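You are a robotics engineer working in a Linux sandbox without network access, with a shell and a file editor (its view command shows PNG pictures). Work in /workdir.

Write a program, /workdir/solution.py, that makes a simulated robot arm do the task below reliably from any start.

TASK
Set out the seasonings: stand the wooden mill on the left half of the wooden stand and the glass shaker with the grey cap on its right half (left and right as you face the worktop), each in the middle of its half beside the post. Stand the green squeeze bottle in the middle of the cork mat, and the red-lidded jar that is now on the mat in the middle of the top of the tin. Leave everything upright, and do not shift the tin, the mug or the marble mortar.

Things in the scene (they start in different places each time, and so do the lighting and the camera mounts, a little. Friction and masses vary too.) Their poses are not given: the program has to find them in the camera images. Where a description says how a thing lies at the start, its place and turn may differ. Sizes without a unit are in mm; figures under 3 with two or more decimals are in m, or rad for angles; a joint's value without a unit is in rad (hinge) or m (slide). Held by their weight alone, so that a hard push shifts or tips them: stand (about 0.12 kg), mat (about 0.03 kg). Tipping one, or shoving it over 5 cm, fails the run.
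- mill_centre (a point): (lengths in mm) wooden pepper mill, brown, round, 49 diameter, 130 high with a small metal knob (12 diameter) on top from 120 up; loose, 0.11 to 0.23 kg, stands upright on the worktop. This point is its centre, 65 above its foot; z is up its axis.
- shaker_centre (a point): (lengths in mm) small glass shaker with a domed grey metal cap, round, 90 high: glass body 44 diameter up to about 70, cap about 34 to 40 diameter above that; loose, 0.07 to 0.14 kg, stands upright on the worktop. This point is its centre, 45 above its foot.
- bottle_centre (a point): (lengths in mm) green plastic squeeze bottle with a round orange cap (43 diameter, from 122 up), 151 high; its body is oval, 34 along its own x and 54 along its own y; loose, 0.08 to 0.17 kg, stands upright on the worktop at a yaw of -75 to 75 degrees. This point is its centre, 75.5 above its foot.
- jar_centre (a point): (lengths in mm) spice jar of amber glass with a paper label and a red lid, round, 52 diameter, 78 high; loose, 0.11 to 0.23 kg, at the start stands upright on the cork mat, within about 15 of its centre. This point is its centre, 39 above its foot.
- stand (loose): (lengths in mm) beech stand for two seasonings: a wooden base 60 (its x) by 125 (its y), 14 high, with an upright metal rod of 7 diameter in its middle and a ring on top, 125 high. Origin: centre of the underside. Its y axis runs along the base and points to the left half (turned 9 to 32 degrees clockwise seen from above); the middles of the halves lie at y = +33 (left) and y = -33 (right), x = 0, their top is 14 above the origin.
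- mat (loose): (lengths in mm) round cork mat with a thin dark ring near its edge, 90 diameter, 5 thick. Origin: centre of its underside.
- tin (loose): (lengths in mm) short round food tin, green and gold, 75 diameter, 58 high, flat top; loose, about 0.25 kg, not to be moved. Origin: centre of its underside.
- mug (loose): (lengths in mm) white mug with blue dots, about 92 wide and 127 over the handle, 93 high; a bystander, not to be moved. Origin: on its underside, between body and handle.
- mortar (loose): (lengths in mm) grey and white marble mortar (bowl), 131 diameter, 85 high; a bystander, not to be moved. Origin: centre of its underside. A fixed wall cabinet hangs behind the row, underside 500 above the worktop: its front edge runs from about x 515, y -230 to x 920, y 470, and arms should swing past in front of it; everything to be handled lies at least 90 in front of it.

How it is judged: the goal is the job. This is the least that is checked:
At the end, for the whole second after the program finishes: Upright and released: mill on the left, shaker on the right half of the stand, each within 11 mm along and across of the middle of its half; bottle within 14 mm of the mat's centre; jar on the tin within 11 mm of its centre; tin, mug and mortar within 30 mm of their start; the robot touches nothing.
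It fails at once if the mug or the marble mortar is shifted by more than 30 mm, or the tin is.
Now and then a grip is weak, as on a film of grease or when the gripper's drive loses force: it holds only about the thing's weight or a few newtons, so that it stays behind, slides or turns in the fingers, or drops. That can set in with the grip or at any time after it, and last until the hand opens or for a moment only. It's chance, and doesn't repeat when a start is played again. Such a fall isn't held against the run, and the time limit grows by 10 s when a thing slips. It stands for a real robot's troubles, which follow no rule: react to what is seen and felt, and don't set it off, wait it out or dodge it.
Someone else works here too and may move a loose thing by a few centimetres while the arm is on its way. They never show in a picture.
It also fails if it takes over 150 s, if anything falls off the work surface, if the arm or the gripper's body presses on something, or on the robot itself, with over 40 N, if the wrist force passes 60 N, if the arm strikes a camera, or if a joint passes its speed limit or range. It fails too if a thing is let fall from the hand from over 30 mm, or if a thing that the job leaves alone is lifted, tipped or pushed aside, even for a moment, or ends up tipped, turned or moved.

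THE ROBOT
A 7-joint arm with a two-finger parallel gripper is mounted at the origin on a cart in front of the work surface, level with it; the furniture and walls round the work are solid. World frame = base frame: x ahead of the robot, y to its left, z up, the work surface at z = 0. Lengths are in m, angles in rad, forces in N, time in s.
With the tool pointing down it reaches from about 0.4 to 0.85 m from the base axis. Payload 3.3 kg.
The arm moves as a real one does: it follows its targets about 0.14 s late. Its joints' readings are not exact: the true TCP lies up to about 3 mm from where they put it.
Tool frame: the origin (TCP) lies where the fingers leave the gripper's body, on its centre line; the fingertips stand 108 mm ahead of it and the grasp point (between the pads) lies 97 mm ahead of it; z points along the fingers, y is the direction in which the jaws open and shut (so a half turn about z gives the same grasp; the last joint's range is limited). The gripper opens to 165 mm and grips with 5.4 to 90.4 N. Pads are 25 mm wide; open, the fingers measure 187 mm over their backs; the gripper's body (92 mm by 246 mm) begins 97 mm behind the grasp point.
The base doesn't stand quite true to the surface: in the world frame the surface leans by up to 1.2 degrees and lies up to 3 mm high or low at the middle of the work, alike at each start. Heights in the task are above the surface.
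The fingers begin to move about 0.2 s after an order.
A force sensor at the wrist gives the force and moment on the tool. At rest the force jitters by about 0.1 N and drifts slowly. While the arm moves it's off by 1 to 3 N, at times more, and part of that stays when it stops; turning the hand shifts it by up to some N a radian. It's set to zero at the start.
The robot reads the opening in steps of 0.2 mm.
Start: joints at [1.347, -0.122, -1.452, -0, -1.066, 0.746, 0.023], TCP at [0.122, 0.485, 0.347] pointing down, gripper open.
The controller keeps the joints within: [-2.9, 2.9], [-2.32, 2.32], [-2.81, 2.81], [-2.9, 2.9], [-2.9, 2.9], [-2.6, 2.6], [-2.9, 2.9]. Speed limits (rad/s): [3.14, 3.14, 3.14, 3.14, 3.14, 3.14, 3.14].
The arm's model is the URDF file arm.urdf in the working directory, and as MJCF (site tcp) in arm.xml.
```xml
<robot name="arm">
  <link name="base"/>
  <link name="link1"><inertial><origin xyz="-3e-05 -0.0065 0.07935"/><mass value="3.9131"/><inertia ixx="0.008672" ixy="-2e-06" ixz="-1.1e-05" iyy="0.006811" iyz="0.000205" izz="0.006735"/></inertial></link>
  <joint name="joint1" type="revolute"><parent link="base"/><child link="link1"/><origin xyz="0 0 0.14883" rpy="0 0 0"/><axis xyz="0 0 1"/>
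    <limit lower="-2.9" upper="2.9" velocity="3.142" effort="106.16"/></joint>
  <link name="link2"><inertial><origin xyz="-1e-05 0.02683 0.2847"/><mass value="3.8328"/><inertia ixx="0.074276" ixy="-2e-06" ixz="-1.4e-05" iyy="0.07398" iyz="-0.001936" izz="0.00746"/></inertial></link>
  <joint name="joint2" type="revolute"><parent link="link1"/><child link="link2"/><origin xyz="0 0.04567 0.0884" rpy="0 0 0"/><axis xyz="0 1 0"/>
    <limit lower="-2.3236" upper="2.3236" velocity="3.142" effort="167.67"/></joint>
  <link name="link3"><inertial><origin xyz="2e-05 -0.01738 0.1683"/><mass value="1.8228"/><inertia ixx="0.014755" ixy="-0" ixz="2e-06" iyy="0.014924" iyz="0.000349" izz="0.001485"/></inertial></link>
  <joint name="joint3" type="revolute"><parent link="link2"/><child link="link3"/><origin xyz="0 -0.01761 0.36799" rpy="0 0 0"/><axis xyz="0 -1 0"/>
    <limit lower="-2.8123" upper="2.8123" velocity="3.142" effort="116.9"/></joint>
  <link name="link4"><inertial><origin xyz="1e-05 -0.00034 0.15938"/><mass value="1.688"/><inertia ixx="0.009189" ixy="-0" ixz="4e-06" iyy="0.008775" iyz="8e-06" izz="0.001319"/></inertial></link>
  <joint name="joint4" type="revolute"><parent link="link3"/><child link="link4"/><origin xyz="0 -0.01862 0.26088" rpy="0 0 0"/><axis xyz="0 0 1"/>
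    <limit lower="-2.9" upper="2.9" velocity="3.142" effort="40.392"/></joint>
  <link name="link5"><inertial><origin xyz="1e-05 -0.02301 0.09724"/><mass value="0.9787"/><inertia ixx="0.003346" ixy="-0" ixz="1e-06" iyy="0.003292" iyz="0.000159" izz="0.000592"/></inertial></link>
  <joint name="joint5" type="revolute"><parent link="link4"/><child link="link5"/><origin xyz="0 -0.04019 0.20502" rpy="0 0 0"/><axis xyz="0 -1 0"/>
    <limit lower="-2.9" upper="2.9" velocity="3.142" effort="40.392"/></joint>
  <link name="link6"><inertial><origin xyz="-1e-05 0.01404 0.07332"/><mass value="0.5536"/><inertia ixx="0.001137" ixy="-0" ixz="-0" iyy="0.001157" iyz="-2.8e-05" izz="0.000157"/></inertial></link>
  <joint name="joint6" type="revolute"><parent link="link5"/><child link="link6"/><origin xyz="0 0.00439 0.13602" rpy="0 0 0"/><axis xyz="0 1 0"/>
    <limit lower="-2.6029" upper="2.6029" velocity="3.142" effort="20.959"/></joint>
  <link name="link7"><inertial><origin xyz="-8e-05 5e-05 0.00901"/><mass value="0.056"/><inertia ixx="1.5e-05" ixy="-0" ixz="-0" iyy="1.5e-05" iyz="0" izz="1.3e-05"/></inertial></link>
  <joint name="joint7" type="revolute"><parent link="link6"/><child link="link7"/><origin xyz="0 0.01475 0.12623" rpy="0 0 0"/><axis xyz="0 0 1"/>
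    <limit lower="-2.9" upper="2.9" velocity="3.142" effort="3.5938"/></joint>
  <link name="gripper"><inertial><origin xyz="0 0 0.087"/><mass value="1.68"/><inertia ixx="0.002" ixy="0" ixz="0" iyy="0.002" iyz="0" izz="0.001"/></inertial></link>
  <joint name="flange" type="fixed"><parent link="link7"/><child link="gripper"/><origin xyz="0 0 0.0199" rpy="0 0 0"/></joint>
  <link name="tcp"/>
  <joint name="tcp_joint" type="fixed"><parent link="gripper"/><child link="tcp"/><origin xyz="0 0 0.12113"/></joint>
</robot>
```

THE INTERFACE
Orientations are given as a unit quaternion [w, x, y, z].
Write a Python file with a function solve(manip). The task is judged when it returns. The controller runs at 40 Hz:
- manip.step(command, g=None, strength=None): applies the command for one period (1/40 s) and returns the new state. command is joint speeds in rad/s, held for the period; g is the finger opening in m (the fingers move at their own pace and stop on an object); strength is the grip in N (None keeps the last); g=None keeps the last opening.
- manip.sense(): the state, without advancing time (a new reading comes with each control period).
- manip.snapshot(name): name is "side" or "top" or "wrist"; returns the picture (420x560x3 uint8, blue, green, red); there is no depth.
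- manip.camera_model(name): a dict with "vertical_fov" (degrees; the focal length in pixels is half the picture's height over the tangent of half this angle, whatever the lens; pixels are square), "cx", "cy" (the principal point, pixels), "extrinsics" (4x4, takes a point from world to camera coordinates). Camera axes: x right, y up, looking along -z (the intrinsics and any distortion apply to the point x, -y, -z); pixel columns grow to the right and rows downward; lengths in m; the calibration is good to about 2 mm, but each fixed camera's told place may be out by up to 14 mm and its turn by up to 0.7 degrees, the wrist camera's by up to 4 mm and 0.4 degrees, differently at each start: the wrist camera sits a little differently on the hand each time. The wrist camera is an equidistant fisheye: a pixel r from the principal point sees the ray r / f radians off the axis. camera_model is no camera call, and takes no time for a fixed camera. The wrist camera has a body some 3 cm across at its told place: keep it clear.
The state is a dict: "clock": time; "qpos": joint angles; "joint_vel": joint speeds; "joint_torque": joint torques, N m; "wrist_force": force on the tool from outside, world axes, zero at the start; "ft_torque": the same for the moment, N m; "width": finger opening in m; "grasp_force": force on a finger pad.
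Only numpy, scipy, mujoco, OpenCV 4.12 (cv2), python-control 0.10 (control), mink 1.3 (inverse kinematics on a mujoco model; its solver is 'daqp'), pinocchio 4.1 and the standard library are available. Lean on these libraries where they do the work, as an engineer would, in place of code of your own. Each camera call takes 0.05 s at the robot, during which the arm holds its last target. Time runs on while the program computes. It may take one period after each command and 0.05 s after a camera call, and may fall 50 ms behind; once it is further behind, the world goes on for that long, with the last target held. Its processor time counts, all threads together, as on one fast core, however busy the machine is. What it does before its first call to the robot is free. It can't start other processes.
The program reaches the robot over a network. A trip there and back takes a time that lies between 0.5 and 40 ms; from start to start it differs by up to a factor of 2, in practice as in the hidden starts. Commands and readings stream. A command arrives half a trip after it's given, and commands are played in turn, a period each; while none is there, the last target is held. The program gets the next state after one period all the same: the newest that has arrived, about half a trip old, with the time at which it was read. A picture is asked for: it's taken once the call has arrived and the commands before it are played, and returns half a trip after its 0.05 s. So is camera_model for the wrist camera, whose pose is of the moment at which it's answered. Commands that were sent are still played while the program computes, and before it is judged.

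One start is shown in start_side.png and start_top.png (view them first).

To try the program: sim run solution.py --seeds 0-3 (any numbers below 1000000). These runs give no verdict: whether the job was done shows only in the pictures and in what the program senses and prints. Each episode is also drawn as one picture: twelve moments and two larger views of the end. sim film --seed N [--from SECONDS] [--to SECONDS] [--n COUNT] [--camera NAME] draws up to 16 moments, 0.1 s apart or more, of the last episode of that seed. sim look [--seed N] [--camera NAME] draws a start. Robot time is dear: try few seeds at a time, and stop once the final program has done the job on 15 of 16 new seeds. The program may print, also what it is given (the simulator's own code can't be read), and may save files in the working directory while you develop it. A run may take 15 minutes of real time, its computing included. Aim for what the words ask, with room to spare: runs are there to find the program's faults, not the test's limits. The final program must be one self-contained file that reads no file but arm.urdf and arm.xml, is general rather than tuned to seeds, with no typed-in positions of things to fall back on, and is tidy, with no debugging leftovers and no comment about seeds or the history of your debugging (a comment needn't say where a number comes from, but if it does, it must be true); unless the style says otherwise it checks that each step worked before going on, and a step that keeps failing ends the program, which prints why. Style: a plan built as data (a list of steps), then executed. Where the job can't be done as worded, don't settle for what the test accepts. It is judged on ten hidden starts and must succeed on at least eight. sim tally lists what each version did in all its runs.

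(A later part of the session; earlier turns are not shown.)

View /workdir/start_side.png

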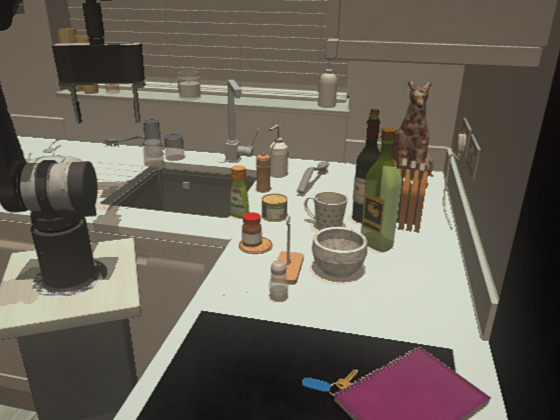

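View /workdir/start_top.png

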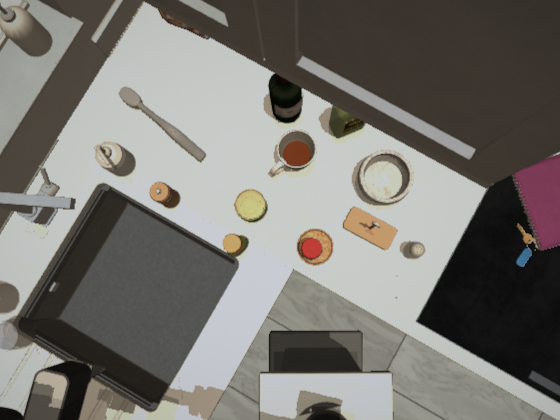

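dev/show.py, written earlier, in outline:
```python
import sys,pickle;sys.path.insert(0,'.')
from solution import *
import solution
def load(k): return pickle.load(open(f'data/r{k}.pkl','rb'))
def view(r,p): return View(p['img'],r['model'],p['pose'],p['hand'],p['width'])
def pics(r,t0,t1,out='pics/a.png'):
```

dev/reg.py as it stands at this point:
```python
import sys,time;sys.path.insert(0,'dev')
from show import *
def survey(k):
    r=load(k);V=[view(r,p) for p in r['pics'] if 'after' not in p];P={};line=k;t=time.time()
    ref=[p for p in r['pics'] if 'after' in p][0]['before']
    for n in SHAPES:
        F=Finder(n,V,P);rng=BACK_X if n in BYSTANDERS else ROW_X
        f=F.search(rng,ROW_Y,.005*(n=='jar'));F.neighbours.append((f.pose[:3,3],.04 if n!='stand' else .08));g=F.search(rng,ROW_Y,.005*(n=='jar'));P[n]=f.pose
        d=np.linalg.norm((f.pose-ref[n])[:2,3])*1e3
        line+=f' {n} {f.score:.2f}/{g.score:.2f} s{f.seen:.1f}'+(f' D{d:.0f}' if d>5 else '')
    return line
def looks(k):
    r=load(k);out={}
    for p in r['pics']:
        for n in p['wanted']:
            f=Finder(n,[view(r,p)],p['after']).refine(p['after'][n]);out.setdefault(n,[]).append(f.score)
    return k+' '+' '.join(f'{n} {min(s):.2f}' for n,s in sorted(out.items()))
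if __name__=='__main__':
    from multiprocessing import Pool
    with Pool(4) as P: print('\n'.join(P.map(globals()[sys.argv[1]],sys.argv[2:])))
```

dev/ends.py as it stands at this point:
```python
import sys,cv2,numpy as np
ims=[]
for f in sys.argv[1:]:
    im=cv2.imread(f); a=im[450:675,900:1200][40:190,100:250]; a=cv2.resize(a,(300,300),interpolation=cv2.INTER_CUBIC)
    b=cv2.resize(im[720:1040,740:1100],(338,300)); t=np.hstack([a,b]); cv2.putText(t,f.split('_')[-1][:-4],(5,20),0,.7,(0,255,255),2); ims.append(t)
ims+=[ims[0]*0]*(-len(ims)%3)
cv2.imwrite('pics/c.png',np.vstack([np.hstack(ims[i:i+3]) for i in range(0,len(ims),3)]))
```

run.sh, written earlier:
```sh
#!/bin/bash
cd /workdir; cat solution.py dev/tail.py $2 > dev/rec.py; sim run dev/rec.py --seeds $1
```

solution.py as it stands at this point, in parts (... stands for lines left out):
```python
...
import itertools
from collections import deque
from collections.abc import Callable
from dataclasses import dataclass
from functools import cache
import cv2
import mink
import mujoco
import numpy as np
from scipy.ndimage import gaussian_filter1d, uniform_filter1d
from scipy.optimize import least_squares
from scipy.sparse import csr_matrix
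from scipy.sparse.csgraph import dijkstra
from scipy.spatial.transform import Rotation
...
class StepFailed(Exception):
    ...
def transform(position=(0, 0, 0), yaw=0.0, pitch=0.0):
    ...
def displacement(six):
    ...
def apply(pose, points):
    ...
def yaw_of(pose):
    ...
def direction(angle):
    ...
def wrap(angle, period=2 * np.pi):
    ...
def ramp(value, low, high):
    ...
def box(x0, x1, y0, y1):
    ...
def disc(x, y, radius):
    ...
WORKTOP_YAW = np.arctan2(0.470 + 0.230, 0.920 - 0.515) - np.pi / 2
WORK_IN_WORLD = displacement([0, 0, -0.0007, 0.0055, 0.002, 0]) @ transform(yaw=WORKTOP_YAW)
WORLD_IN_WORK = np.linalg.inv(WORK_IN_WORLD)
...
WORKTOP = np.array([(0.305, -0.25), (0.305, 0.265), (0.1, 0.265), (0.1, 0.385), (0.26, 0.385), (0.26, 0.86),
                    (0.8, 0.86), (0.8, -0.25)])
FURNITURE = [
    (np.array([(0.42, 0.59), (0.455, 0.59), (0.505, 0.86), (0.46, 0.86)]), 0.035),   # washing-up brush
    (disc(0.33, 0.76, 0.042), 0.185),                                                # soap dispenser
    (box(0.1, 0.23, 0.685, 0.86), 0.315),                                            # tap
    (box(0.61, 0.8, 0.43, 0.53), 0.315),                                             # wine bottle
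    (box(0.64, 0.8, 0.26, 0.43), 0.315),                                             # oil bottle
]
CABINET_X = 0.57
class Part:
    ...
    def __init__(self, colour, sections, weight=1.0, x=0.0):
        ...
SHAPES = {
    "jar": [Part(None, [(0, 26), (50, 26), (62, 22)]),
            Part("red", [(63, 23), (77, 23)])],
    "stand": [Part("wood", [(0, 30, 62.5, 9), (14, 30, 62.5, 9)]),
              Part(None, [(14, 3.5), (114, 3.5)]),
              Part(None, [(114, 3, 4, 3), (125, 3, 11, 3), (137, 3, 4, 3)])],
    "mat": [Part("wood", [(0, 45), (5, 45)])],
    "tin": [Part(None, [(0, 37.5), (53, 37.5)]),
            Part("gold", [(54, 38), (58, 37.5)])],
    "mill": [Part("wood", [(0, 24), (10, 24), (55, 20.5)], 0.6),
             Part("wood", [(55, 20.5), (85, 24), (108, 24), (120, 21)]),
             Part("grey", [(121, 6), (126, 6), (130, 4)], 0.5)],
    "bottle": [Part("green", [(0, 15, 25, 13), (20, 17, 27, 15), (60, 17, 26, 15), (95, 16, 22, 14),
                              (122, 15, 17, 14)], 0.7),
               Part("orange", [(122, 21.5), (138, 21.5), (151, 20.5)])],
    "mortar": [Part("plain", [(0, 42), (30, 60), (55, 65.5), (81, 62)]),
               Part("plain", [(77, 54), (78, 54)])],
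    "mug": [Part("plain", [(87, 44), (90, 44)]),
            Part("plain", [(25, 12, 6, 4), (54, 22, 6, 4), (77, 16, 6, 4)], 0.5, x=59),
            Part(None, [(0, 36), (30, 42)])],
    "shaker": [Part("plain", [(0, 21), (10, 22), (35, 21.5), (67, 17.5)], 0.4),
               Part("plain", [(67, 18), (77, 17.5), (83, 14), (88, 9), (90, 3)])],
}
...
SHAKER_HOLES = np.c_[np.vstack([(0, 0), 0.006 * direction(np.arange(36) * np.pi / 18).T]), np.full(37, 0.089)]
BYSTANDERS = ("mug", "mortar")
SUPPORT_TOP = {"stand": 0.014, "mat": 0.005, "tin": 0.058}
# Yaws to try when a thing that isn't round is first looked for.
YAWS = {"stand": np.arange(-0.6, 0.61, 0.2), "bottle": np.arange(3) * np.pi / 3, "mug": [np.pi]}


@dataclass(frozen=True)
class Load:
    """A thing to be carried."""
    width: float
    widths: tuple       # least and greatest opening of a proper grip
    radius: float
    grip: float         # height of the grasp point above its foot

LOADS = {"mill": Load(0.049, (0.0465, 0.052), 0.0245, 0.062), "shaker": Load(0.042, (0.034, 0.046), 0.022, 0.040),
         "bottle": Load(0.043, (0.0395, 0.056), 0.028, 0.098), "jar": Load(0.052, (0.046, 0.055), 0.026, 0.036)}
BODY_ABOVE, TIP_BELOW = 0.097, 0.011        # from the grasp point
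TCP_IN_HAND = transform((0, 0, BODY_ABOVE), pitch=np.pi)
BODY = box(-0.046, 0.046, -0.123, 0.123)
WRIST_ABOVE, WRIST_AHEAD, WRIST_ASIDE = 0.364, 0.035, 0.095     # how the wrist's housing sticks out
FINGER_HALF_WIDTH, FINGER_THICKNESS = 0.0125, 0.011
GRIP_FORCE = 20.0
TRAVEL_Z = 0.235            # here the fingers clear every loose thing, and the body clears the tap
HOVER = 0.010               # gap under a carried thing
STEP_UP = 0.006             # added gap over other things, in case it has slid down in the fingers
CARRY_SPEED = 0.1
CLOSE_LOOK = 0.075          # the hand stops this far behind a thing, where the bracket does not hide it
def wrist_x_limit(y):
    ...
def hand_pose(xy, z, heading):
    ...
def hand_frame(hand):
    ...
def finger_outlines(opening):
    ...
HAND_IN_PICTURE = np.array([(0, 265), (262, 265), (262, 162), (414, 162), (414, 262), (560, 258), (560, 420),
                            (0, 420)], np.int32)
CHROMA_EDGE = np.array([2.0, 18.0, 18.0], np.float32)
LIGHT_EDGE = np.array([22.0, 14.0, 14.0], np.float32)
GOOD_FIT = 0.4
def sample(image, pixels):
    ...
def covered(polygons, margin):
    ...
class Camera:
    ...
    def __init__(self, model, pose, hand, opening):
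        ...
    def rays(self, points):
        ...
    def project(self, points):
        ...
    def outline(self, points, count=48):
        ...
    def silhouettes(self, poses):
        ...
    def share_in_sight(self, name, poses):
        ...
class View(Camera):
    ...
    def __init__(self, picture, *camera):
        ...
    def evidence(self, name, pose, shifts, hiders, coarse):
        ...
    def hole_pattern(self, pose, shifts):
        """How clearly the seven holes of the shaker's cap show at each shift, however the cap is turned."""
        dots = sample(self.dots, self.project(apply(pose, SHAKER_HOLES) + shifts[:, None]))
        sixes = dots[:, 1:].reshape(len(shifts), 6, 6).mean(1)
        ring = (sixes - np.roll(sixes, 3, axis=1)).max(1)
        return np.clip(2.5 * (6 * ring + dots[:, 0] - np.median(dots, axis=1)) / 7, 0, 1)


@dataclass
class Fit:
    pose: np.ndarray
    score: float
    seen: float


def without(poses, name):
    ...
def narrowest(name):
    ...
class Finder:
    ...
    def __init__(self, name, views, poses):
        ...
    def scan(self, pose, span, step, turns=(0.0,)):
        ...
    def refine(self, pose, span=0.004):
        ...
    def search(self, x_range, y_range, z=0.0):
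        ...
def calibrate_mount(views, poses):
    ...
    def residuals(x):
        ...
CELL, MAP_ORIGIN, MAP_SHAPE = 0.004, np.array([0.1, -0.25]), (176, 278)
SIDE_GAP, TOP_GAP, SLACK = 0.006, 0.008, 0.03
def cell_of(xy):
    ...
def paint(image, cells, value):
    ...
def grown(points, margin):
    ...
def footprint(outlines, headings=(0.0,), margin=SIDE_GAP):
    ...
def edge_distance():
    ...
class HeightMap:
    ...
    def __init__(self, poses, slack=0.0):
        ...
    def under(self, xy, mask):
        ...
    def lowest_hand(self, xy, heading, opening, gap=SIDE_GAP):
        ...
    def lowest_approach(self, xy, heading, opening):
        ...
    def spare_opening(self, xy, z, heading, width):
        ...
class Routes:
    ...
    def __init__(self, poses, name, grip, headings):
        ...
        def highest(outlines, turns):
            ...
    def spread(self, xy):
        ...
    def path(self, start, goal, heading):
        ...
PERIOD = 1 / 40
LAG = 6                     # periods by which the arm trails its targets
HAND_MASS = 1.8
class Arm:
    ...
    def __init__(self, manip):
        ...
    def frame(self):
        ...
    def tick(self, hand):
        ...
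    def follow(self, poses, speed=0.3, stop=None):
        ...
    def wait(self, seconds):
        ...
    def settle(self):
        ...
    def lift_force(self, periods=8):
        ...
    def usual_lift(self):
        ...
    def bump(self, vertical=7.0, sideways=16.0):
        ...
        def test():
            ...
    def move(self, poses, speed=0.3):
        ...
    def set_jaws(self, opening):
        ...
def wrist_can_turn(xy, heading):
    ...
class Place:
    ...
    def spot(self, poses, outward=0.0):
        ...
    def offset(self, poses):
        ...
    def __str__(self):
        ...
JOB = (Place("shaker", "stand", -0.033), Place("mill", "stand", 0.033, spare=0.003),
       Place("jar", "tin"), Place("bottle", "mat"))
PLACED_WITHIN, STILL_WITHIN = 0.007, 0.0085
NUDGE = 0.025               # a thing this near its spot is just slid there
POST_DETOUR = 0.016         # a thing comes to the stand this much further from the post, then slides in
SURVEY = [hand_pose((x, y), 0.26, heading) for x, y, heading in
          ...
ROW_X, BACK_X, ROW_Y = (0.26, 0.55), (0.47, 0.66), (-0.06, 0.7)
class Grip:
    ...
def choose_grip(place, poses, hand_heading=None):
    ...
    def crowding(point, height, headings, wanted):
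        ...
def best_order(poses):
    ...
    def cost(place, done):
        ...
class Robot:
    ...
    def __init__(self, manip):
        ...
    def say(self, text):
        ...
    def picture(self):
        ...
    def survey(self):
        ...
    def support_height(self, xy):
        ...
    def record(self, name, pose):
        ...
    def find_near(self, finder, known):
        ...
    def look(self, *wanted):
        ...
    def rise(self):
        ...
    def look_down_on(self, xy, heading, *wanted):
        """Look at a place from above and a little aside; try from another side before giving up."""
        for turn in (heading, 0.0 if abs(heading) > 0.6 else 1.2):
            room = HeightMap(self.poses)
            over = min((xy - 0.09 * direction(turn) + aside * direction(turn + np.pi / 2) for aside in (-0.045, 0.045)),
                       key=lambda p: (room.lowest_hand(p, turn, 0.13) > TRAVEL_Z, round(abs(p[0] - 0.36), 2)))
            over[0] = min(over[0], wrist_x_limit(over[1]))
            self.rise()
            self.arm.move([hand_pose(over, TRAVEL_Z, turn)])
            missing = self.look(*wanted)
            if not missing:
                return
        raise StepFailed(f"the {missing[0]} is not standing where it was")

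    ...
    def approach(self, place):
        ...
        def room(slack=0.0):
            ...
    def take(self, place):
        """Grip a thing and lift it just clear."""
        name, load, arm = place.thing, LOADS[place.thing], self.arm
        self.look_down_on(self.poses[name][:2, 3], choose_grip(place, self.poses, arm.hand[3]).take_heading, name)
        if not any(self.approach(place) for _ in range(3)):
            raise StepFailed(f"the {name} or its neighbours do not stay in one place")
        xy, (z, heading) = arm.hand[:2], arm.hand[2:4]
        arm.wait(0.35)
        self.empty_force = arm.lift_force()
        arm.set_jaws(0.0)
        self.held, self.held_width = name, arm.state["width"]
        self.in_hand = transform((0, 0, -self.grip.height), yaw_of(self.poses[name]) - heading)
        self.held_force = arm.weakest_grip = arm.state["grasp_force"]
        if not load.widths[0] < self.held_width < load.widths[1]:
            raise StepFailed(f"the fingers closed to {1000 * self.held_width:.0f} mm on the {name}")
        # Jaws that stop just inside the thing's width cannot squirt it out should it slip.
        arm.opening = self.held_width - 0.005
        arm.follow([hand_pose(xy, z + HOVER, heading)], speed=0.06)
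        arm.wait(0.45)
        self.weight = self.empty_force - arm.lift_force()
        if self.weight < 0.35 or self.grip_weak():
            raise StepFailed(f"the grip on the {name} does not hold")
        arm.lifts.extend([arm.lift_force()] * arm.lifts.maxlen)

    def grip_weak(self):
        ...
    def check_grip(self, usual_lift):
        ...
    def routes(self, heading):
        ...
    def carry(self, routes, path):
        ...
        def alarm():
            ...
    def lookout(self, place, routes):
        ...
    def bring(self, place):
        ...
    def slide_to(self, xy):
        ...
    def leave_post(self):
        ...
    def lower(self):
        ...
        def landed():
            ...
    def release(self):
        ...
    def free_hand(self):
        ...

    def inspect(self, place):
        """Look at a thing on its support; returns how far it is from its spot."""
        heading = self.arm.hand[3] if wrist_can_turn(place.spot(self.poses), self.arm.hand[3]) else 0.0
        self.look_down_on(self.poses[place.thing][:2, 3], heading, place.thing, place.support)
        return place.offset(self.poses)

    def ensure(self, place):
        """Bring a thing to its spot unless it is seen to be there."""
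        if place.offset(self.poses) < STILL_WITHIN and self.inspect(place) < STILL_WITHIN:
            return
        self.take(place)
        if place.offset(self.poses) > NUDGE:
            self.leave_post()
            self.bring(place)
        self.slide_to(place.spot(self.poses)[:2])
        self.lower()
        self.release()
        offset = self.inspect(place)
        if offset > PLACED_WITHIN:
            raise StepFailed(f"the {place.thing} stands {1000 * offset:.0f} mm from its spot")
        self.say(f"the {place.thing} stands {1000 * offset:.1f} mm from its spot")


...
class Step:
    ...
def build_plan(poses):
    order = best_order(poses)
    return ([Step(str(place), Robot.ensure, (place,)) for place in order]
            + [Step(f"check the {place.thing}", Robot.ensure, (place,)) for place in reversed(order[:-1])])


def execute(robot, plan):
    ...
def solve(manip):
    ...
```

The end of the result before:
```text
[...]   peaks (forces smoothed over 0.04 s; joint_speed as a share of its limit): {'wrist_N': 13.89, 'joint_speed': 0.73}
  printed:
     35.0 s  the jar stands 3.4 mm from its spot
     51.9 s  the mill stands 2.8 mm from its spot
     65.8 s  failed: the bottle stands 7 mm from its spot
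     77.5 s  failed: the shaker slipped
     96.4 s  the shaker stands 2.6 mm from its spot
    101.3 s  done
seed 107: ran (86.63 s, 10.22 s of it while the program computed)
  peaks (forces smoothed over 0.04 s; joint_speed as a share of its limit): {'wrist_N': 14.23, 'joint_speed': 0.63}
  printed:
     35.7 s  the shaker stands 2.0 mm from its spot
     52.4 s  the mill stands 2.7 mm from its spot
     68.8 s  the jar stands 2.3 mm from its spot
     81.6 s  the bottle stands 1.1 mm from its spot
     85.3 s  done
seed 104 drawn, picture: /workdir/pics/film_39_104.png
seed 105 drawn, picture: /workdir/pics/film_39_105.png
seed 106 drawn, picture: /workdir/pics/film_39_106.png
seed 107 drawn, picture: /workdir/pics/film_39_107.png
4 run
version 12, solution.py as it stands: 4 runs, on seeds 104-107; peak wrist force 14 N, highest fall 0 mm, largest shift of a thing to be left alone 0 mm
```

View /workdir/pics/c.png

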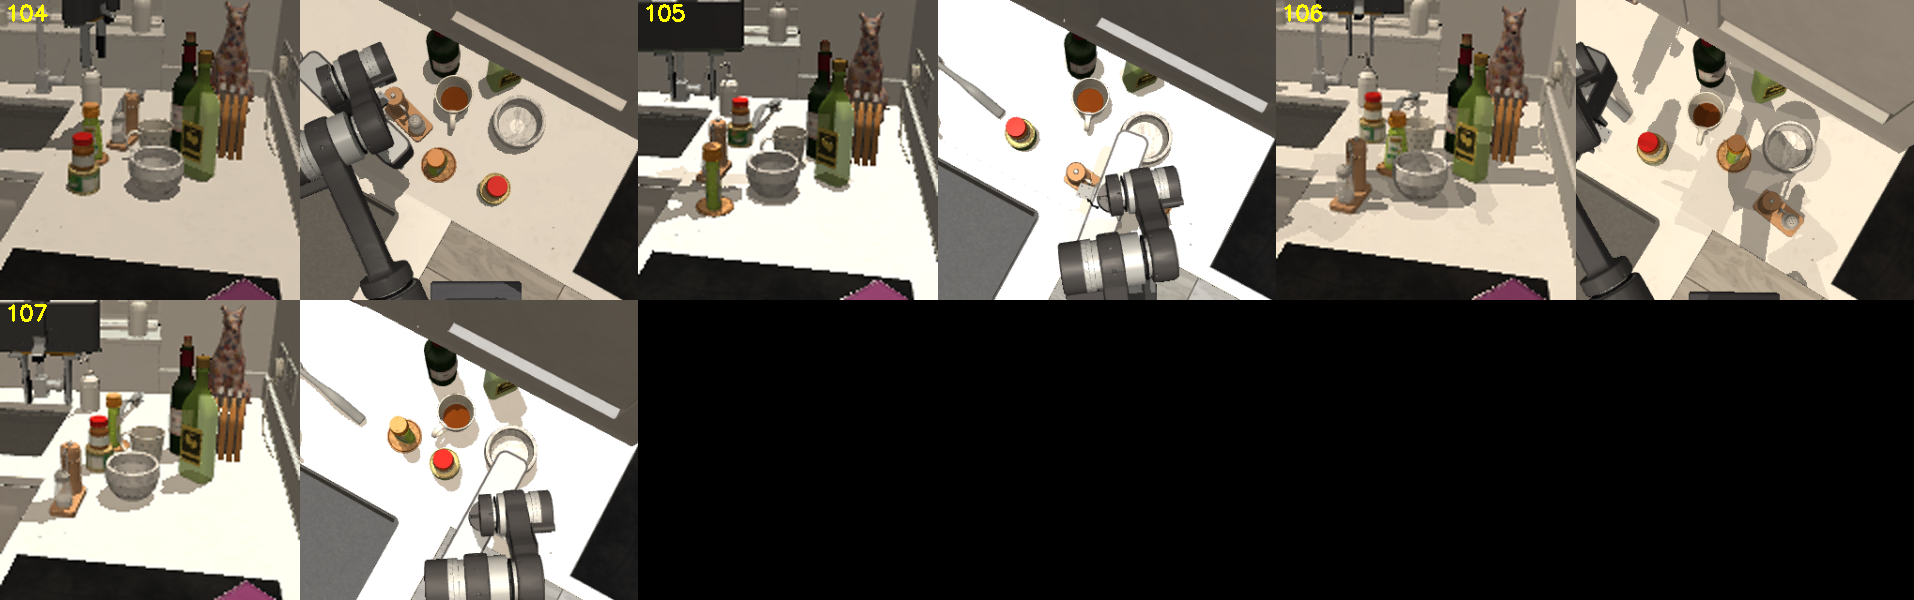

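```bash
cd /workdir && python - <<'E'
s=open('solution.py').read()
a=s.index('    def ensure(self, place):'); b=s.index('@dataclass\nclass Step:')
s=s[:a]+'''    def put(self, place):
        """Take a thing and stand it on its spot."""
        self.take(place)
        if place.offset(self.poses) > NUDGE:
            self.leave_post()
            self.bring(place)
        self.slide_to(place.spot(self.poses)[:2])
        self.lower()
        self.release()

    def ensure(self, place, within):
        """Bring a thing to its spot unless it is seen to be there."""
        if place.offset(self.poses) > within or self.inspect(place) > within:
            self.put(place)
            self.inspect(place)
        offset = place.offset(self.poses)
        result = f"the {place.thing} stands {1000 * offset:.1f} mm from the middle of its place"
        if offset > within:
            raise StepFailed(result)
        self.say(result)


'''+s[b:]
s=s.replace('''Step(str(place), Robot.ensure, (place,))''','''Step(str(place), Robot.ensure, (place, PLACED_WITHIN))''')
s=s.replace('''Step(f"check the {place.thing}", Robot.ensure, (place,)) for place in reversed(order[:-1])])''','''Step(f"check the {place.thing}", Robot.ensure, (place, STILL_WITHIN)) for place in order[-2::-1]])''')
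open('solution.py','w').write(s)
E
awk 'length>120' solution.py; dev/run.sh 106
```

```text
seed 106: ran (101.66 s, 10.53 s of it while the program computed)
  peaks (forces smoothed over 0.04 s; joint_speed as a share of its limit): {'wrist_N': 13.89, 'joint_speed': 0.73}
  printed:
      0.0 s  survey the worktop
      9.5 s  stand the jar on the tin
     35.1 s  the jar stands 3.2 mm from the middle of its place
     35.1 s  stand the mill on the stand
     52.0 s  the mill stands 3.3 mm from the middle of its place
     52.0 s  stand the bottle on the mat
     65.8 s  failed: the bottle stands 7.2 mm from the middle of its place
     75.5 s  the bottle stands 1.5 mm from the middle of its place
     75.5 s  stand the shaker on the stand
     95.4 s  the shaker stands 0.8 mm from the middle of its place
     95.4 s  check the bottle
     96.9 s  the bottle stands 2.9 mm from the middle of its place
     96.9 s  check the mill
     98.3 s  the mill stands 3.2 mm from the middle of its place
     98.3 s  check the jar
    100.2 s  the jar stands 1.3 mm from the middle of its place
    100.2 s  done
    100.2 s  leave the hand clear
    rec 47476
seed 106 drawn, picture: /workdir/pics/film_40_106.png
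1 run
```

```bash
cd /workdir && OMP_NUM_THREADS=1 python dev/show.py 47476 52 76 && OMP_NUM_THREADS=1 python - <<'E'
import sys;sys.path.insert(0,'dev')
from show import *
r=load('47476')
for p in r['pics']:
    if 52<p['t']<77: print(round(p['t'],1),p['wanted'],'hand',p['hand'][:3,3],round(yaw_of(p['hand']),2),'bottle',p['after']['bottle'][:2,3]*1e3,round(yaw_of(p['after']['bottle']),2),'mat',p['after']['mat'][:2,3]*1e3)
E
```

View /workdir/pics/a.png

View /workdir/pics/b.png

```text
[ 0.    -0.002 -0.001]
52.0 ('mill', 'stand') hand [0.373 0.096 0.235] 1.44 bottle [324.5 378. ] 1.55 mat [494.  314.5]
54.0 ('bottle',) hand [0.234 0.332 0.235] -0.0 bottle [324.5 377. ] 1.55 mat [494.  314.5]
56.1 ('bottle',) hand [0.25  0.378 0.099] 0.0 bottle [324.5 377. ] 1.55 mat [494.  314.5]
60.4 ('mat',) hand [0.419 0.345 0.108] 0.0 bottle [419.366 344.783] 1.55 mat [494.5 314. ]
65.8 ('bottle', 'mat') hand [0.413 0.269 0.235] 0.0 bottle [501.067 312.814] 1.55 mat [494. 314.]
66.7 ('bottle',) hand [0.411 0.268 0.235] 0.0 bottle [501.067 312.314] 1.55 mat [494. 314.]
68.9 ('bottle',) hand [0.427 0.312 0.103] -0.0 bottle [500.567 313.814] 1.55 mat [494. 314.]
75.5 ('bottle', 'mat') hand [0.41  0.269 0.235] -0.0 bottle [493.96  312.518] 1.54 mat [494. 314.]
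```

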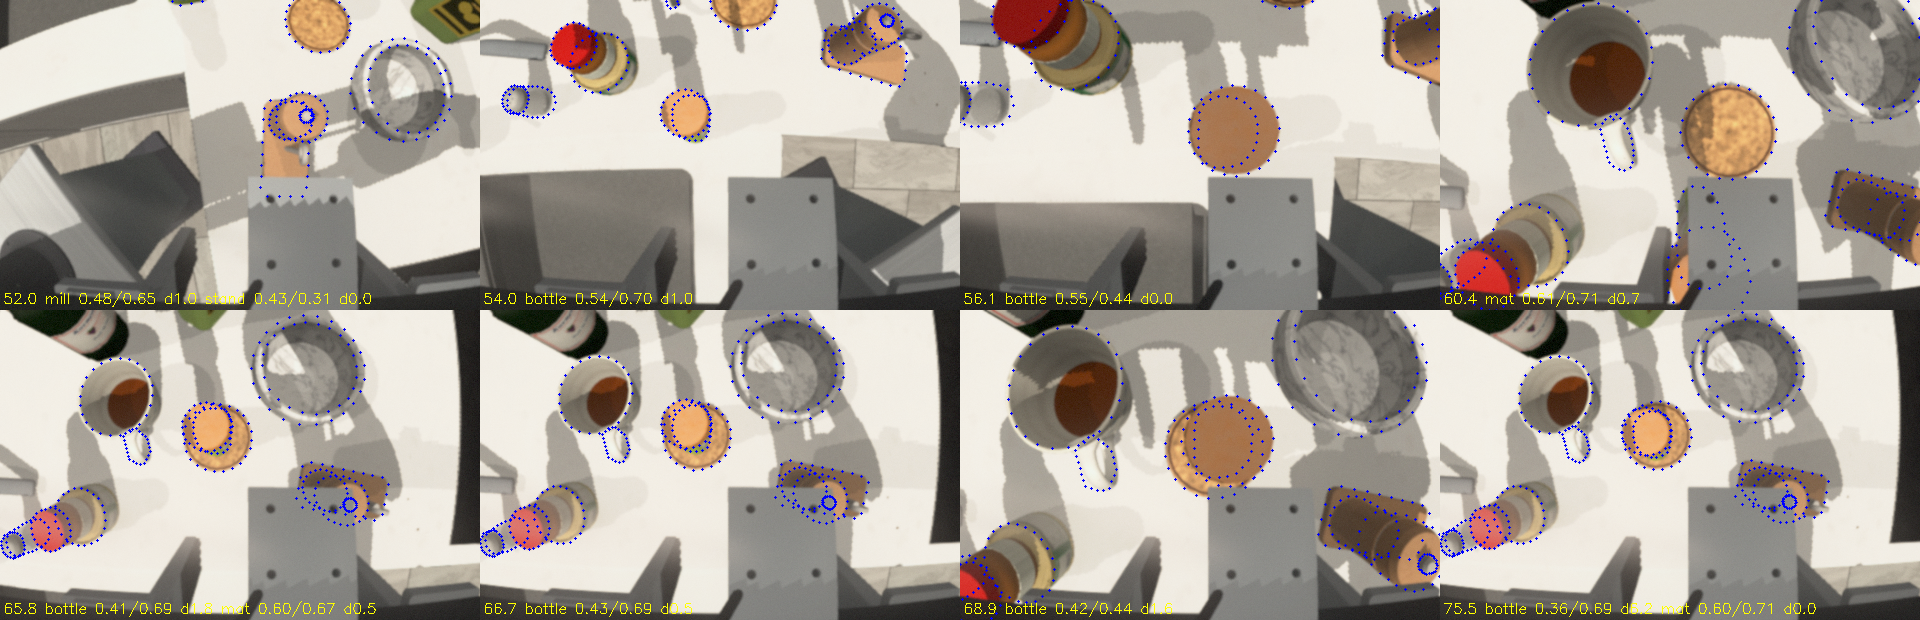

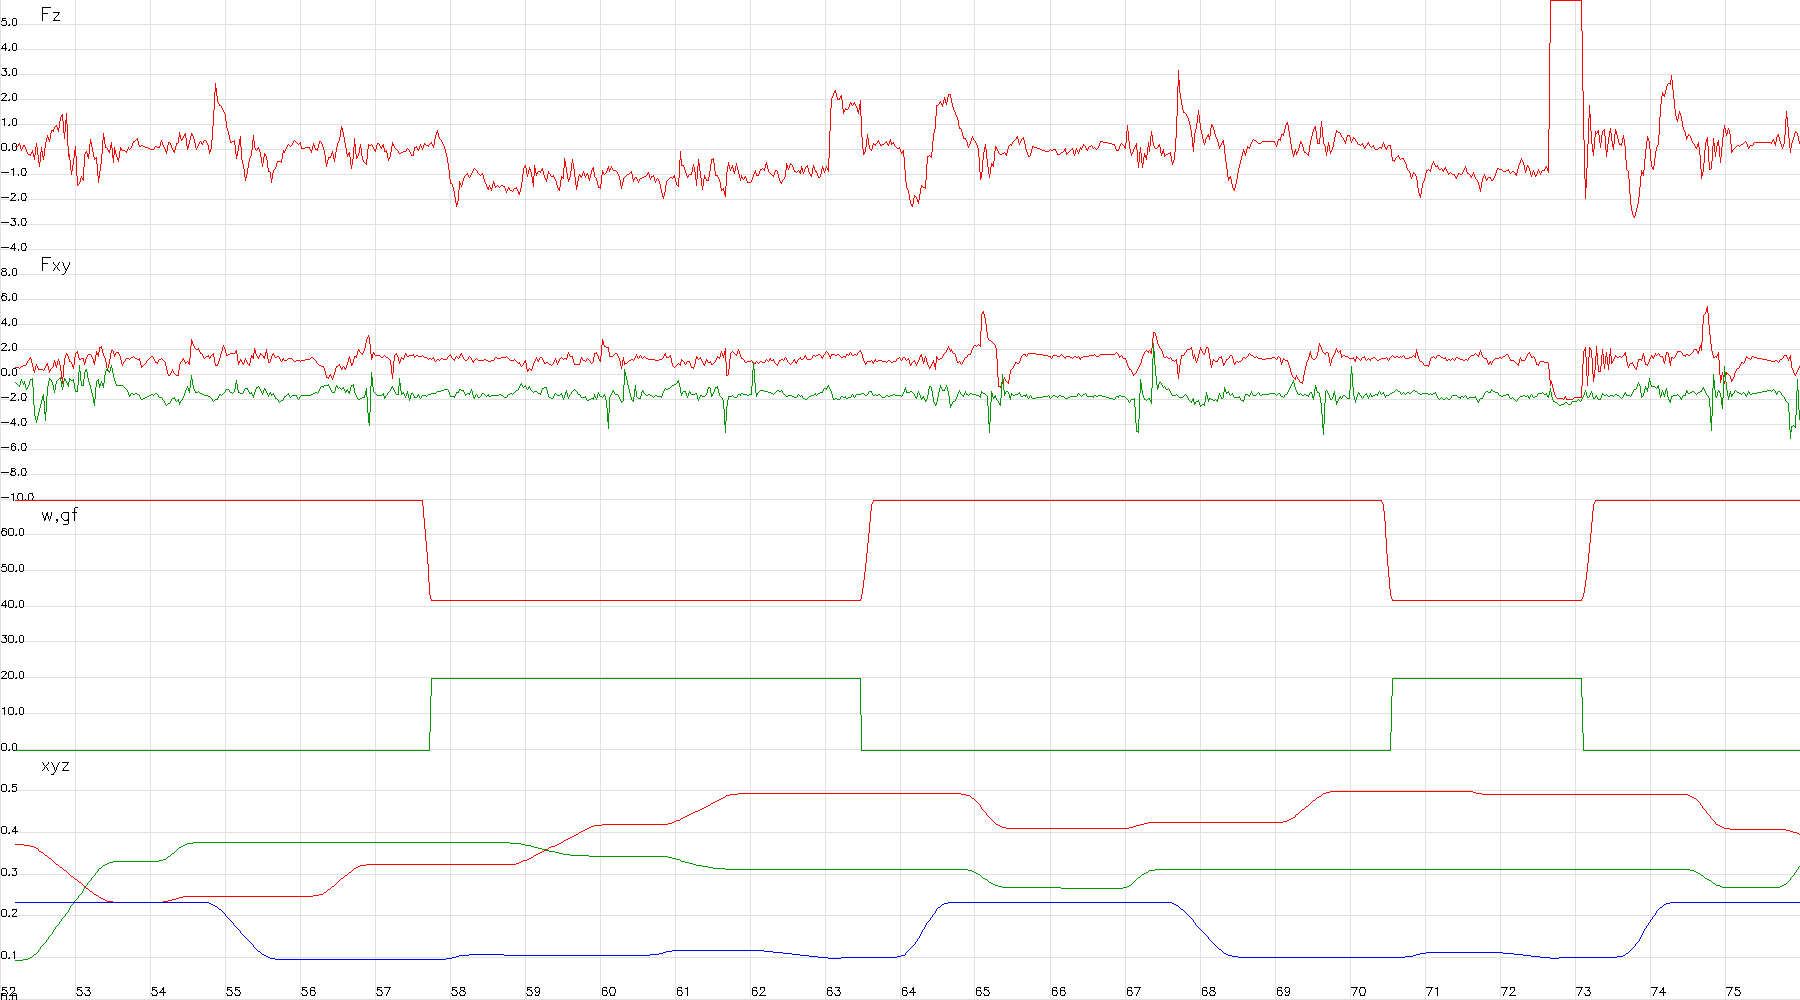

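```bash
cd /workdir && python - <<'E'
s=open('solution.py').read()
old='''        self.in_hand = transform((0, 0, -self.grip.height), yaw_of(self.poses[name]) - heading)
'''
new='''        self.in_hand = np.linalg.inv(hand_frame(arm.hand)) @ self.poses[name]
'''
assert old in s; s=s.replace(old,new)
old='''        self.slide_to(place.spot(self.poses)[:2])
'''
new='''        foot = (hand_frame(self.arm.hand) @ self.in_hand)[:2, 3]        # not under the hand if that leans
        self.slide_to(self.arm.hand[:2] + place.spot(self.poses)[:2] - foot)
'''
assert old in s; s=s.replace(old,new)
open('solution.py','w').write(s)
E
grep -n "in_hand" solution.py; OMP_NUM_THREADS=1 python dev/reg.py looks 47476 26341 32097 31824 82102 46030 14030 73927 28487 33279 55771 60197 50622 68075 76272 99907 8939
```

```text
770:        self.held = self.grip = self.in_hand = None
835:            self.poses[self.held] = self.arm.frame() @ self.in_hand
919:        self.in_hand = np.linalg.inv(hand_frame(arm.hand)) @ self.poses[name]
976:            poses = {**self.poses, self.held: hand @ self.in_hand}
1029:        self.record(name, arm.frame() @ self.in_hand)
1066:        foot = (hand_frame(self.arm.hand) @ self.in_hand)[:2, 3]        # not under the hand if that leans
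47476 bottle 0.37 jar 0.72 mat 0.60 mill 0.45 shaker 0.60 stand 0.43 tin 0.55
26341 bottle 0.44 jar 0.73 mat 0.50 mill 0.42 shaker 0.54 stand 0.40 tin 0.51
32097 bottle 0.42 jar 0.71 mat 0.43 mill 0.48 shaker 0.65 stand 0.44 tin 0.58
31824 bottle 0.46 jar 0.76 mat 0.64 mill 0.48 shaker 0.66 stand 0.49 tin 0.50
82102 bottle 0.41 jar 0.68 mat 0.57 mill 0.45 shaker 0.65 stand 0.41 tin 0.51
46030 bottle 0.43 jar 0.71 mat 0.55 mill 0.47 shaker 0.64 stand 0.40 tin 0.48
14030 bottle 0.36 jar 0.69 mat 0.52 mill 0.38 shaker 0.63 stand 0.41 tin 0.46
73927 bottle 0.38 jar 0.71 mat 0.57 mill 0.47 shaker 0.58 stand 0.53 tin 0.51
28487 bottle 0.48 jar 0.74 mat 0.59 mill 0.48 shaker 0.65 stand 0.53 tin 0.59
33279 bottle 0.54 jar 0.74 mat 0.63 mill 0.52 shaker 0.65 stand 0.46 tin 0.59
55771 bottle 0.56 jar 0.75 mat 0.62 mill 0.49 shaker 0.70 stand 0.45 tin 0.59
60197 bottle 0.39 jar 0.71 mat 0.53 mill 0.44 shaker 0.60 stand 0.39 tin 0.44
50622 bottle 0.47 jar 0.76 mat 0.61 mill 0.48 shaker 0.57 stand 0.50 tin 0.53
68075 bottle 0.45 jar 0.74 mat 0.64 mill 0.49 shaker 0.67 stand 0.59 tin 0.58
76272 bottle 0.52 jar 0.75 mat 0.62 mill 0.45 shaker 0.63 stand 0.46 tin 0.58
99907 bottle 0.43 jar 0.74 mat 0.60 mill 0.48 shaker 0.67 stand 0.45 tin 0.59
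8939 bottle 0.46 jar 0.72 mat 0.66 mill 0.49 shaker 0.67 stand 0.57 tin 0.59
```

```bash
cd /workdir && cat > dev/bm.py <<'E'
import sys;sys.path.insert(0,'dev')
from show import *
def f(k):
    r=load(k); o=[]
    for p in r['pics']:
        P=p.get('after')
        if P and p['held'] is None and P['bottle'][2,3]>0 and p['hand'][2,3]>.2:
            g=Finder('bottle',[view(r,p)],P).refine(P['bottle']); d=np.linalg.norm((p['pose']-P['bottle'])[:2,3])
            if d<.16: o.append((round(d*1e3),round(float(g.score),2),round(float(g.seen),2),k))
    return o
from multiprocessing import Pool
with Pool(4) as P: o=sum(P.map(f,sys.argv[1:]),[])
for x in sorted(o): print(x)
E
OMP_NUM_THREADS=1 python dev/bm.py 47476 26341 32097 31824 82102 46030 14030 73927 28487 33279 55771 60197 50622 68075 76272 99907 8939 | column -c 180
```

```text
bash: column: command not found
Exception ignored on flushing sys.stdout:
BrokenPipeError: [Errno 32] Broken pipe
```

```bash
cd /workdir && OMP_NUM_THREADS=1 python dev/bm.py 47476 26341 32097 31824 82102 46030 14030 73927 28487 33279 55771 60197 50622 68075 76272 99907 8939 | paste - - - -
```

```text
(32, 0.37, 0.69, '47476')	(32, 0.44, 0.7, '26341')	(33, 0.36, 0.68, '14030')	(33, 0.38, 0.69, '73927')
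(34, 0.4, 0.71, '47476')	(34, 0.41, 0.69, '47476')	(34, 0.42, 0.71, '32097')	(34, 0.45, 0.69, '68075')
(34, 0.46, 0.7, '8939')	(34, 0.47, 0.69, '50622')	(35, 0.39, 0.69, '60197')	(35, 0.43, 0.69, '47476')
(35, 0.43, 0.7, '99907')	(36, 0.48, 0.7, '28487')	(37, 0.46, 0.7, '31824')	(40, 0.41, 0.71, '82102')
(57, 0.54, 0.79, '28487')	(58, 0.43, 0.79, '82102')	(59, 0.53, 0.8, '32097')	(60, 0.56, 0.79, '55771')
(61, 0.43, 0.75, '46030')	(61, 0.44, 0.8, '46030')	(61, 0.54, 0.8, '31824')	(62, 0.48, 0.8, '99907')
(62, 0.54, 0.74, '33279')	(62, 0.56, 0.8, '33279')	(62, 0.57, 0.79, '55771')	(63, 0.52, 0.8, '76272')
(64, 0.56, 0.79, '76272')	(77, 0.19, 0.05, '31824')	(95, 0.54, 0.78, '32097')	(102, 0.59, 0.78, '50622')
(105, 0.56, 0.7, '32097')	(107, 0.28, 0.09, '26341')	(110, 0.47, 0.65, '99907')	(120, 0.0, 0.0, '82102')
(121, 0.63, 0.83, '76272')	(128, 0.17, 0.12, '60197')	(133, 0.51, 0.48, '28487')	(137, 0.2, 0.08, '82102')
(137, 0.41, 0.51, '46030')	(138, 0.46, 0.29, '28487')	(139, 0.6, 0.53, '8939')	(139, 0.63, 0.77, '32097')
(140, 0.22, 0.09, '46030')	(141, 0.51, 0.6, '14030')	(142, 0.4, 0.35, '8939')	(149, 0.61, 0.7, '68075')
(149, 0.61, 0.85, '73927')	(150, 0.53, 0.39, '33279')	(152, 0.4, 0.69, '47476')	(153, 0.29, 0.21, '31824')
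(154, 0.52, 0.4, '32097')
```

```bash
cd /workdir && python - <<'E'
s=open('solution.py').read()
old=s[s.index('        """Look at a place from above and a little aside;'):s.index('                       key=lambda p: (room.lowest_hand(p, turn, 0.13)')]
new='''        """Look at a place from above and a little aside; try a more slanted view before giving up."""
        for turn, aside in ((heading, 0.045), (0.0 if abs(heading) > 0.6 else 1.2, 0.075)):
            room = HeightMap(self.poses)
            over = min((xy - 0.09 * direction(turn) + side * direction(turn + np.pi / 2) for side in (-aside, aside)),
'''
open('solution.py','w').write(s.replace(old,new))
E
awk 'length>120' solution.py; md5sum solution.py; sim run solution.py --seeds 200-203 | grep -v -E " s  (stand|check|survey|leave)" | sed 's/ from the middle of its place//'; OMP_NUM_THREADS=1 python dev/ends.py pics/film_*_20[0-3].png; sim tally | tail -1
```

View /workdir/pics/c.png

```text
38bc785c0a755c0dea84fa87aa0be33b  solution.py
seed 200: ran (92.44 s, 10.16 s of it while the program computed)
  peaks (forces smoothed over 0.04 s; joint_speed as a share of its limit): {'wrist_N': 15.26, 'joint_speed': 0.59}
  printed:
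     26.3 s  failed: the grip on the jar does not hold
     43.7 s  the jar stands 1.4 mm
     57.4 s  the bottle stands 1.7 mm
     63.9 s  failed: the fingers closed to 34 mm on the shaker
     72.4 s  failed: the fingers closed to 34 mm on the shaker
     80.4 s  failed: the fingers closed to 34 mm on the shaker
     88.9 s  failed: the fingers closed to 34 mm on the shaker
     88.9 s  giving up: could not stand the shaker on the stand, because the fingers closed to 34 mm on the shaker
seed 201: ran (93.22 s, 10.04 s of it while the program computed)
  peaks (forces smoothed over 0.04 s; joint_speed as a share of its limit): {'wrist_N': 14.72, 'joint_speed': 0.61}
  printed:
     33.3 s  the mill stands 4.4 mm
     51.2 s  the jar stands 1.1 mm
     70.2 s  the bottle stands 0.7 mm
     87.1 s  the shaker stands 2.2 mm
     88.5 s  the bottle stands 0.4 mm
     90.4 s  the jar stands 1.3 mm
     91.9 s  the mill stands 3.9 mm
     91.9 s  done
seed 202: ran (92.32 s, 9.71 s of it while the program computed)
  peaks (forces smoothed over 0.04 s; joint_speed as a share of its limit): {'wrist_N': 12.72, 'joint_speed': 0.59}
  printed:
     37.3 s  the jar stands 1.6 mm
     50.5 s  the bottle stands 0.4 mm
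     68.6 s  the mill stands 3.1 mm
     86.5 s  the shaker stands 0.1 mm
     87.6 s  the mill stands 3.3 mm
     89.0 s  the bottle stands 1.5 mm
     91.0 s  the jar stands 2.6 mm
     91.0 s  done
seed 203: ran (93.1 s, 10.01 s of it while the program computed)
  peaks (forces smoothed over 0.04 s; joint_speed as a share of its limit): {'wrist_N': 14.65, 'joint_speed': 0.59}; upsets: ['mill was moved 23 mm at 22.2 s']
  printed:
     23.0 s  the mill is 23 mm from where it was expected
     36.8 s  the mill stands 2.1 mm
     54.1 s  the jar stands 1.9 mm
     68.5 s  the bottle stands 1.6 mm
     86.8 s  the shaker stands 3.1 mm
     88.3 s  the bottle stands 0.8 mm
     90.2 s  the jar stands 2.2 mm
     91.7 s  the mill stands 2.4 mm
     91.7 s  done
seed 200 drawn, picture: /workdir/pics/film_44_200.png
seed 201 drawn, picture: /workdir/pics/film_44_201.png
seed 202 drawn, picture: /workdir/pics/film_44_202.png
seed 203 drawn, picture: /workdir/pics/film_44_203.png
4 run
version 14, solution.py as it stands: 4 runs, on seeds 200-203; peak wrist force 15 N, highest fall 0 mm, largest shift of a thing to be left alone 0 mm
```

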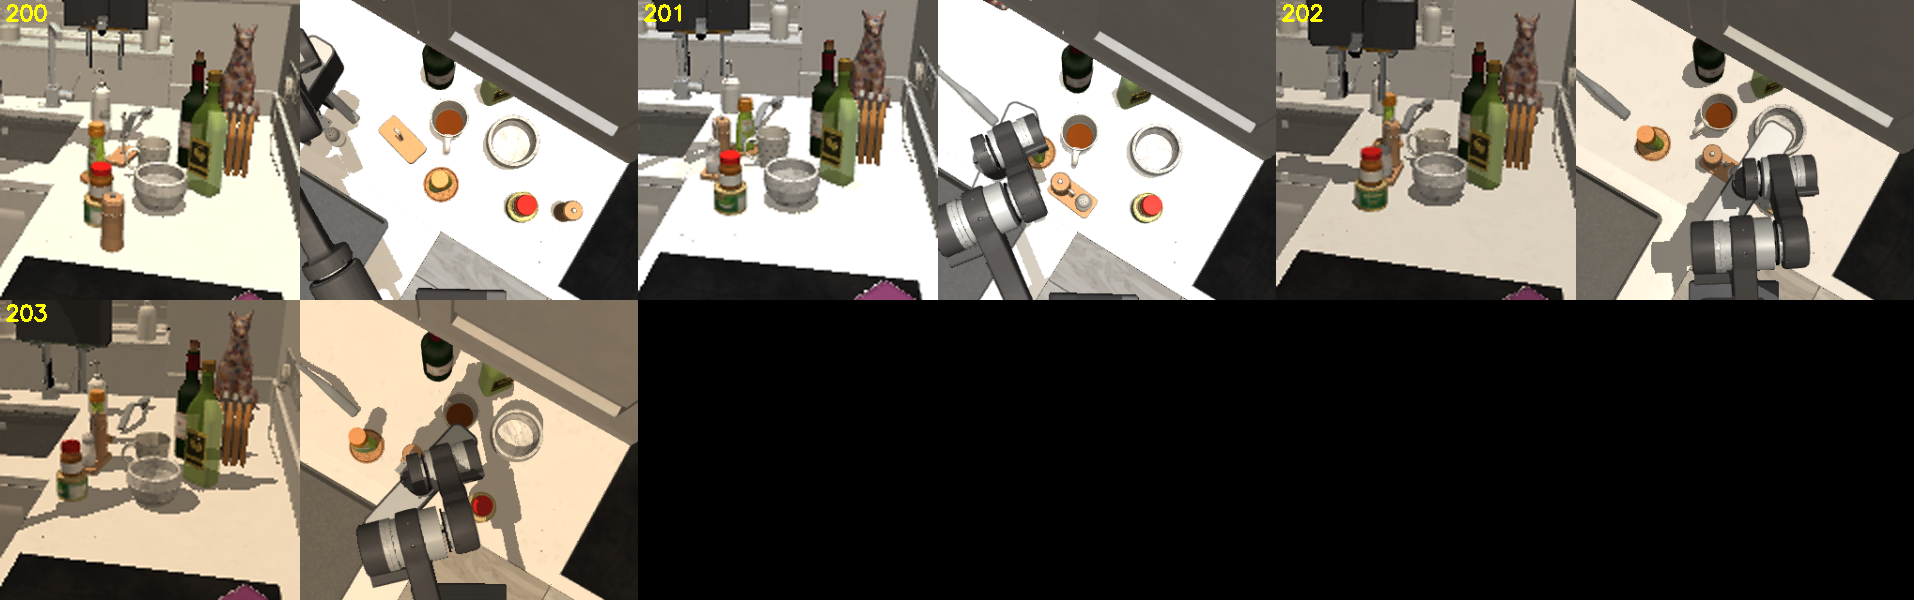

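```bash
cd /workdir && sim film --seed 200 --from 60 --to 65 --n 8 --camera wrist; cat > dev/wd.py <<'E'
import sys;sys.path.insert(0,'dev')
from show import *
out={}
for k in sys.argv[1:]:
    r=load(k); prev=None
    for l in r['log']:
        if l['held'] and l['held']!=prev: out.setdefault(l['held'],[]).append((round(l['hand'][2]*1e3),round(l['width']*1e3,1)))
        prev=l['held']
for n,v in out.items(): print(n,sorted((int(a),float(b)) for a,b in v))
E
OMP_NUM_THREADS=1 python dev/wd.py 47476 26341 32097 42030 31824 82102 46030 14030 73927 28487 33279 55771 60197 50622 68075 76272 99907 8939 83505 13810 72780 85050
```

```text
picture: /workdir/pics/part_5_200.png
jar [(41, 51.1), (41, 51.1), (41, 51.1), (41, 51.1), (41, 51.1), (41, 51.1), (41, 51.3), (41, 51.3), (41, 51.3), (41, 51.3), (41, 51.3), (41, 51.3), (41, 51.3), (41, 51.3), (41, 51.3), (41, 51.3), (41, 51.3), (41, 51.5), (41, 51.5), (41, 51.5), (41, 51.5), (41, 51.5), (41, 51.5), (41, 51.5), (41, 51.5), (48, 50.9), (48, 55.8), (48, 63.0), (94, 51.3)]
mill [(62, 48.6), (62, 48.6), (62, 48.6), (62, 48.6), (62, 48.6), (62, 48.6), (62, 48.6), (62, 48.6), (62, 48.6), (62, 48.6), (62, 48.6), (62, 48.6), (62, 48.6), (62, 48.6), (62, 48.6), (62, 48.6), (62, 48.6), (62, 48.6), (62, 48.6), (62, 48.6), (62, 48.6), (62, 48.6), (62, 48.6), (62, 48.6), (62, 48.6), (76, 48.8)]
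bottle [(98, 42.0), (98, 42.0), (98, 42.0), (98, 42.0), (98, 42.0), (98, 42.0), (98, 42.0), (98, 42.0), (98, 42.0), (98, 42.0), (98, 42.0), (98, 42.0), (98, 42.0), (98, 42.0), (98, 42.0), (98, 42.0), (98, 42.0), (98, 42.0), (98, 42.0), (98, 42.0), (98, 42.0), (98, 42.0), (98, 42.0), (98, 42.0), (98, 42.0), (103, 42.0)]
shaker [(40, 40.0), (40, 40.3), (40, 40.3), (40, 40.3), (40, 40.5), (40, 40.5), (40, 40.7), (40, 40.7), (40, 40.7), (40, 40.7), (40, 40.9), (40, 40.9), (40, 40.9), (40, 40.9), (40, 40.9), (40, 41.1), (40, 41.1), (40, 41.1), (40, 41.1), (40, 41.1), (40, 41.1), (40, 41.3), (40, 41.5), (54, 40.3), (54, 40.5), (54, 40.7), (54, 40.7)]
```

View /workdir/pics/part_5_200.png

```bash
cd /workdir && sim film --seed 200 --from 61 --to 64.5 --n 4 --camera top; sim film --seed 200 --from 61 --to 64.5 --n 4 --camera side
```

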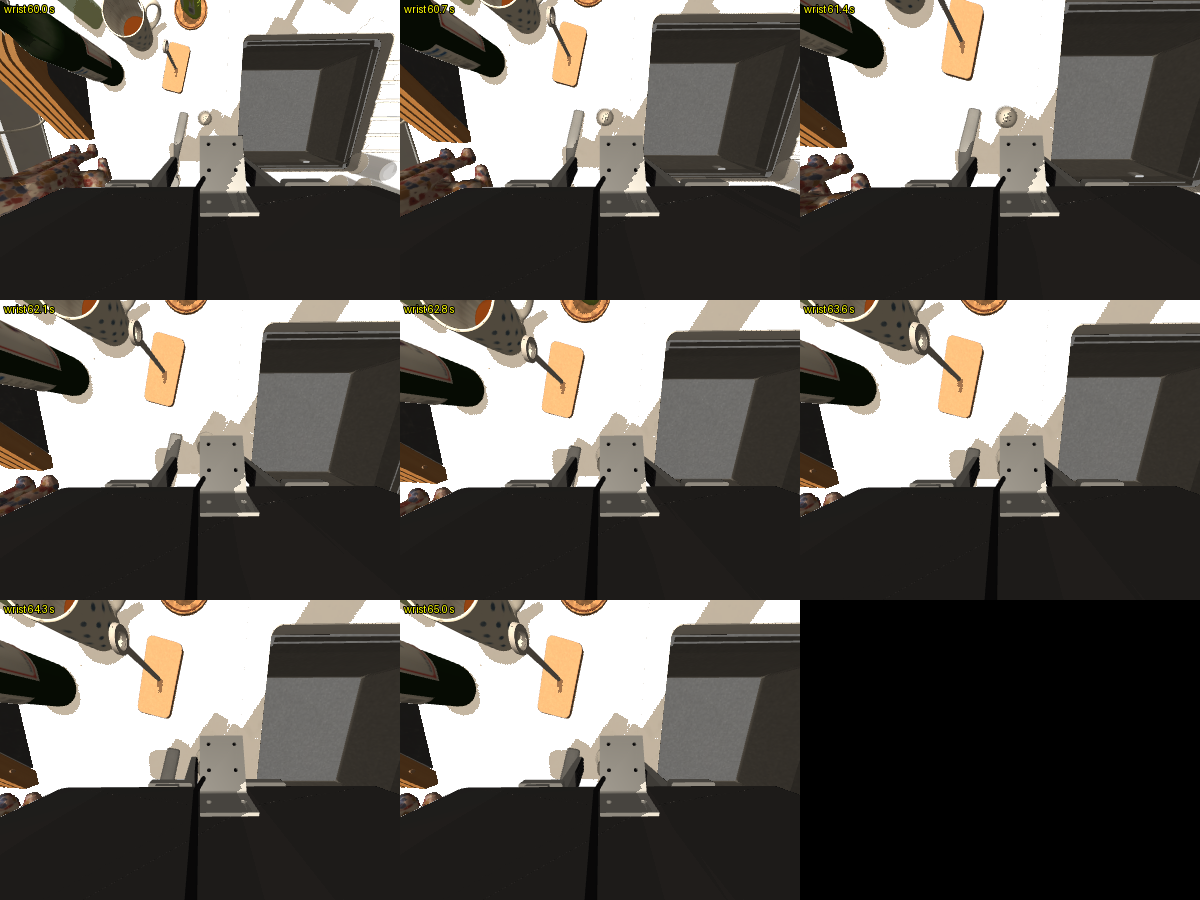

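```text
picture: /workdir/pics/part_6_200.png
picture: /workdir/pics/part_7_200.png
```

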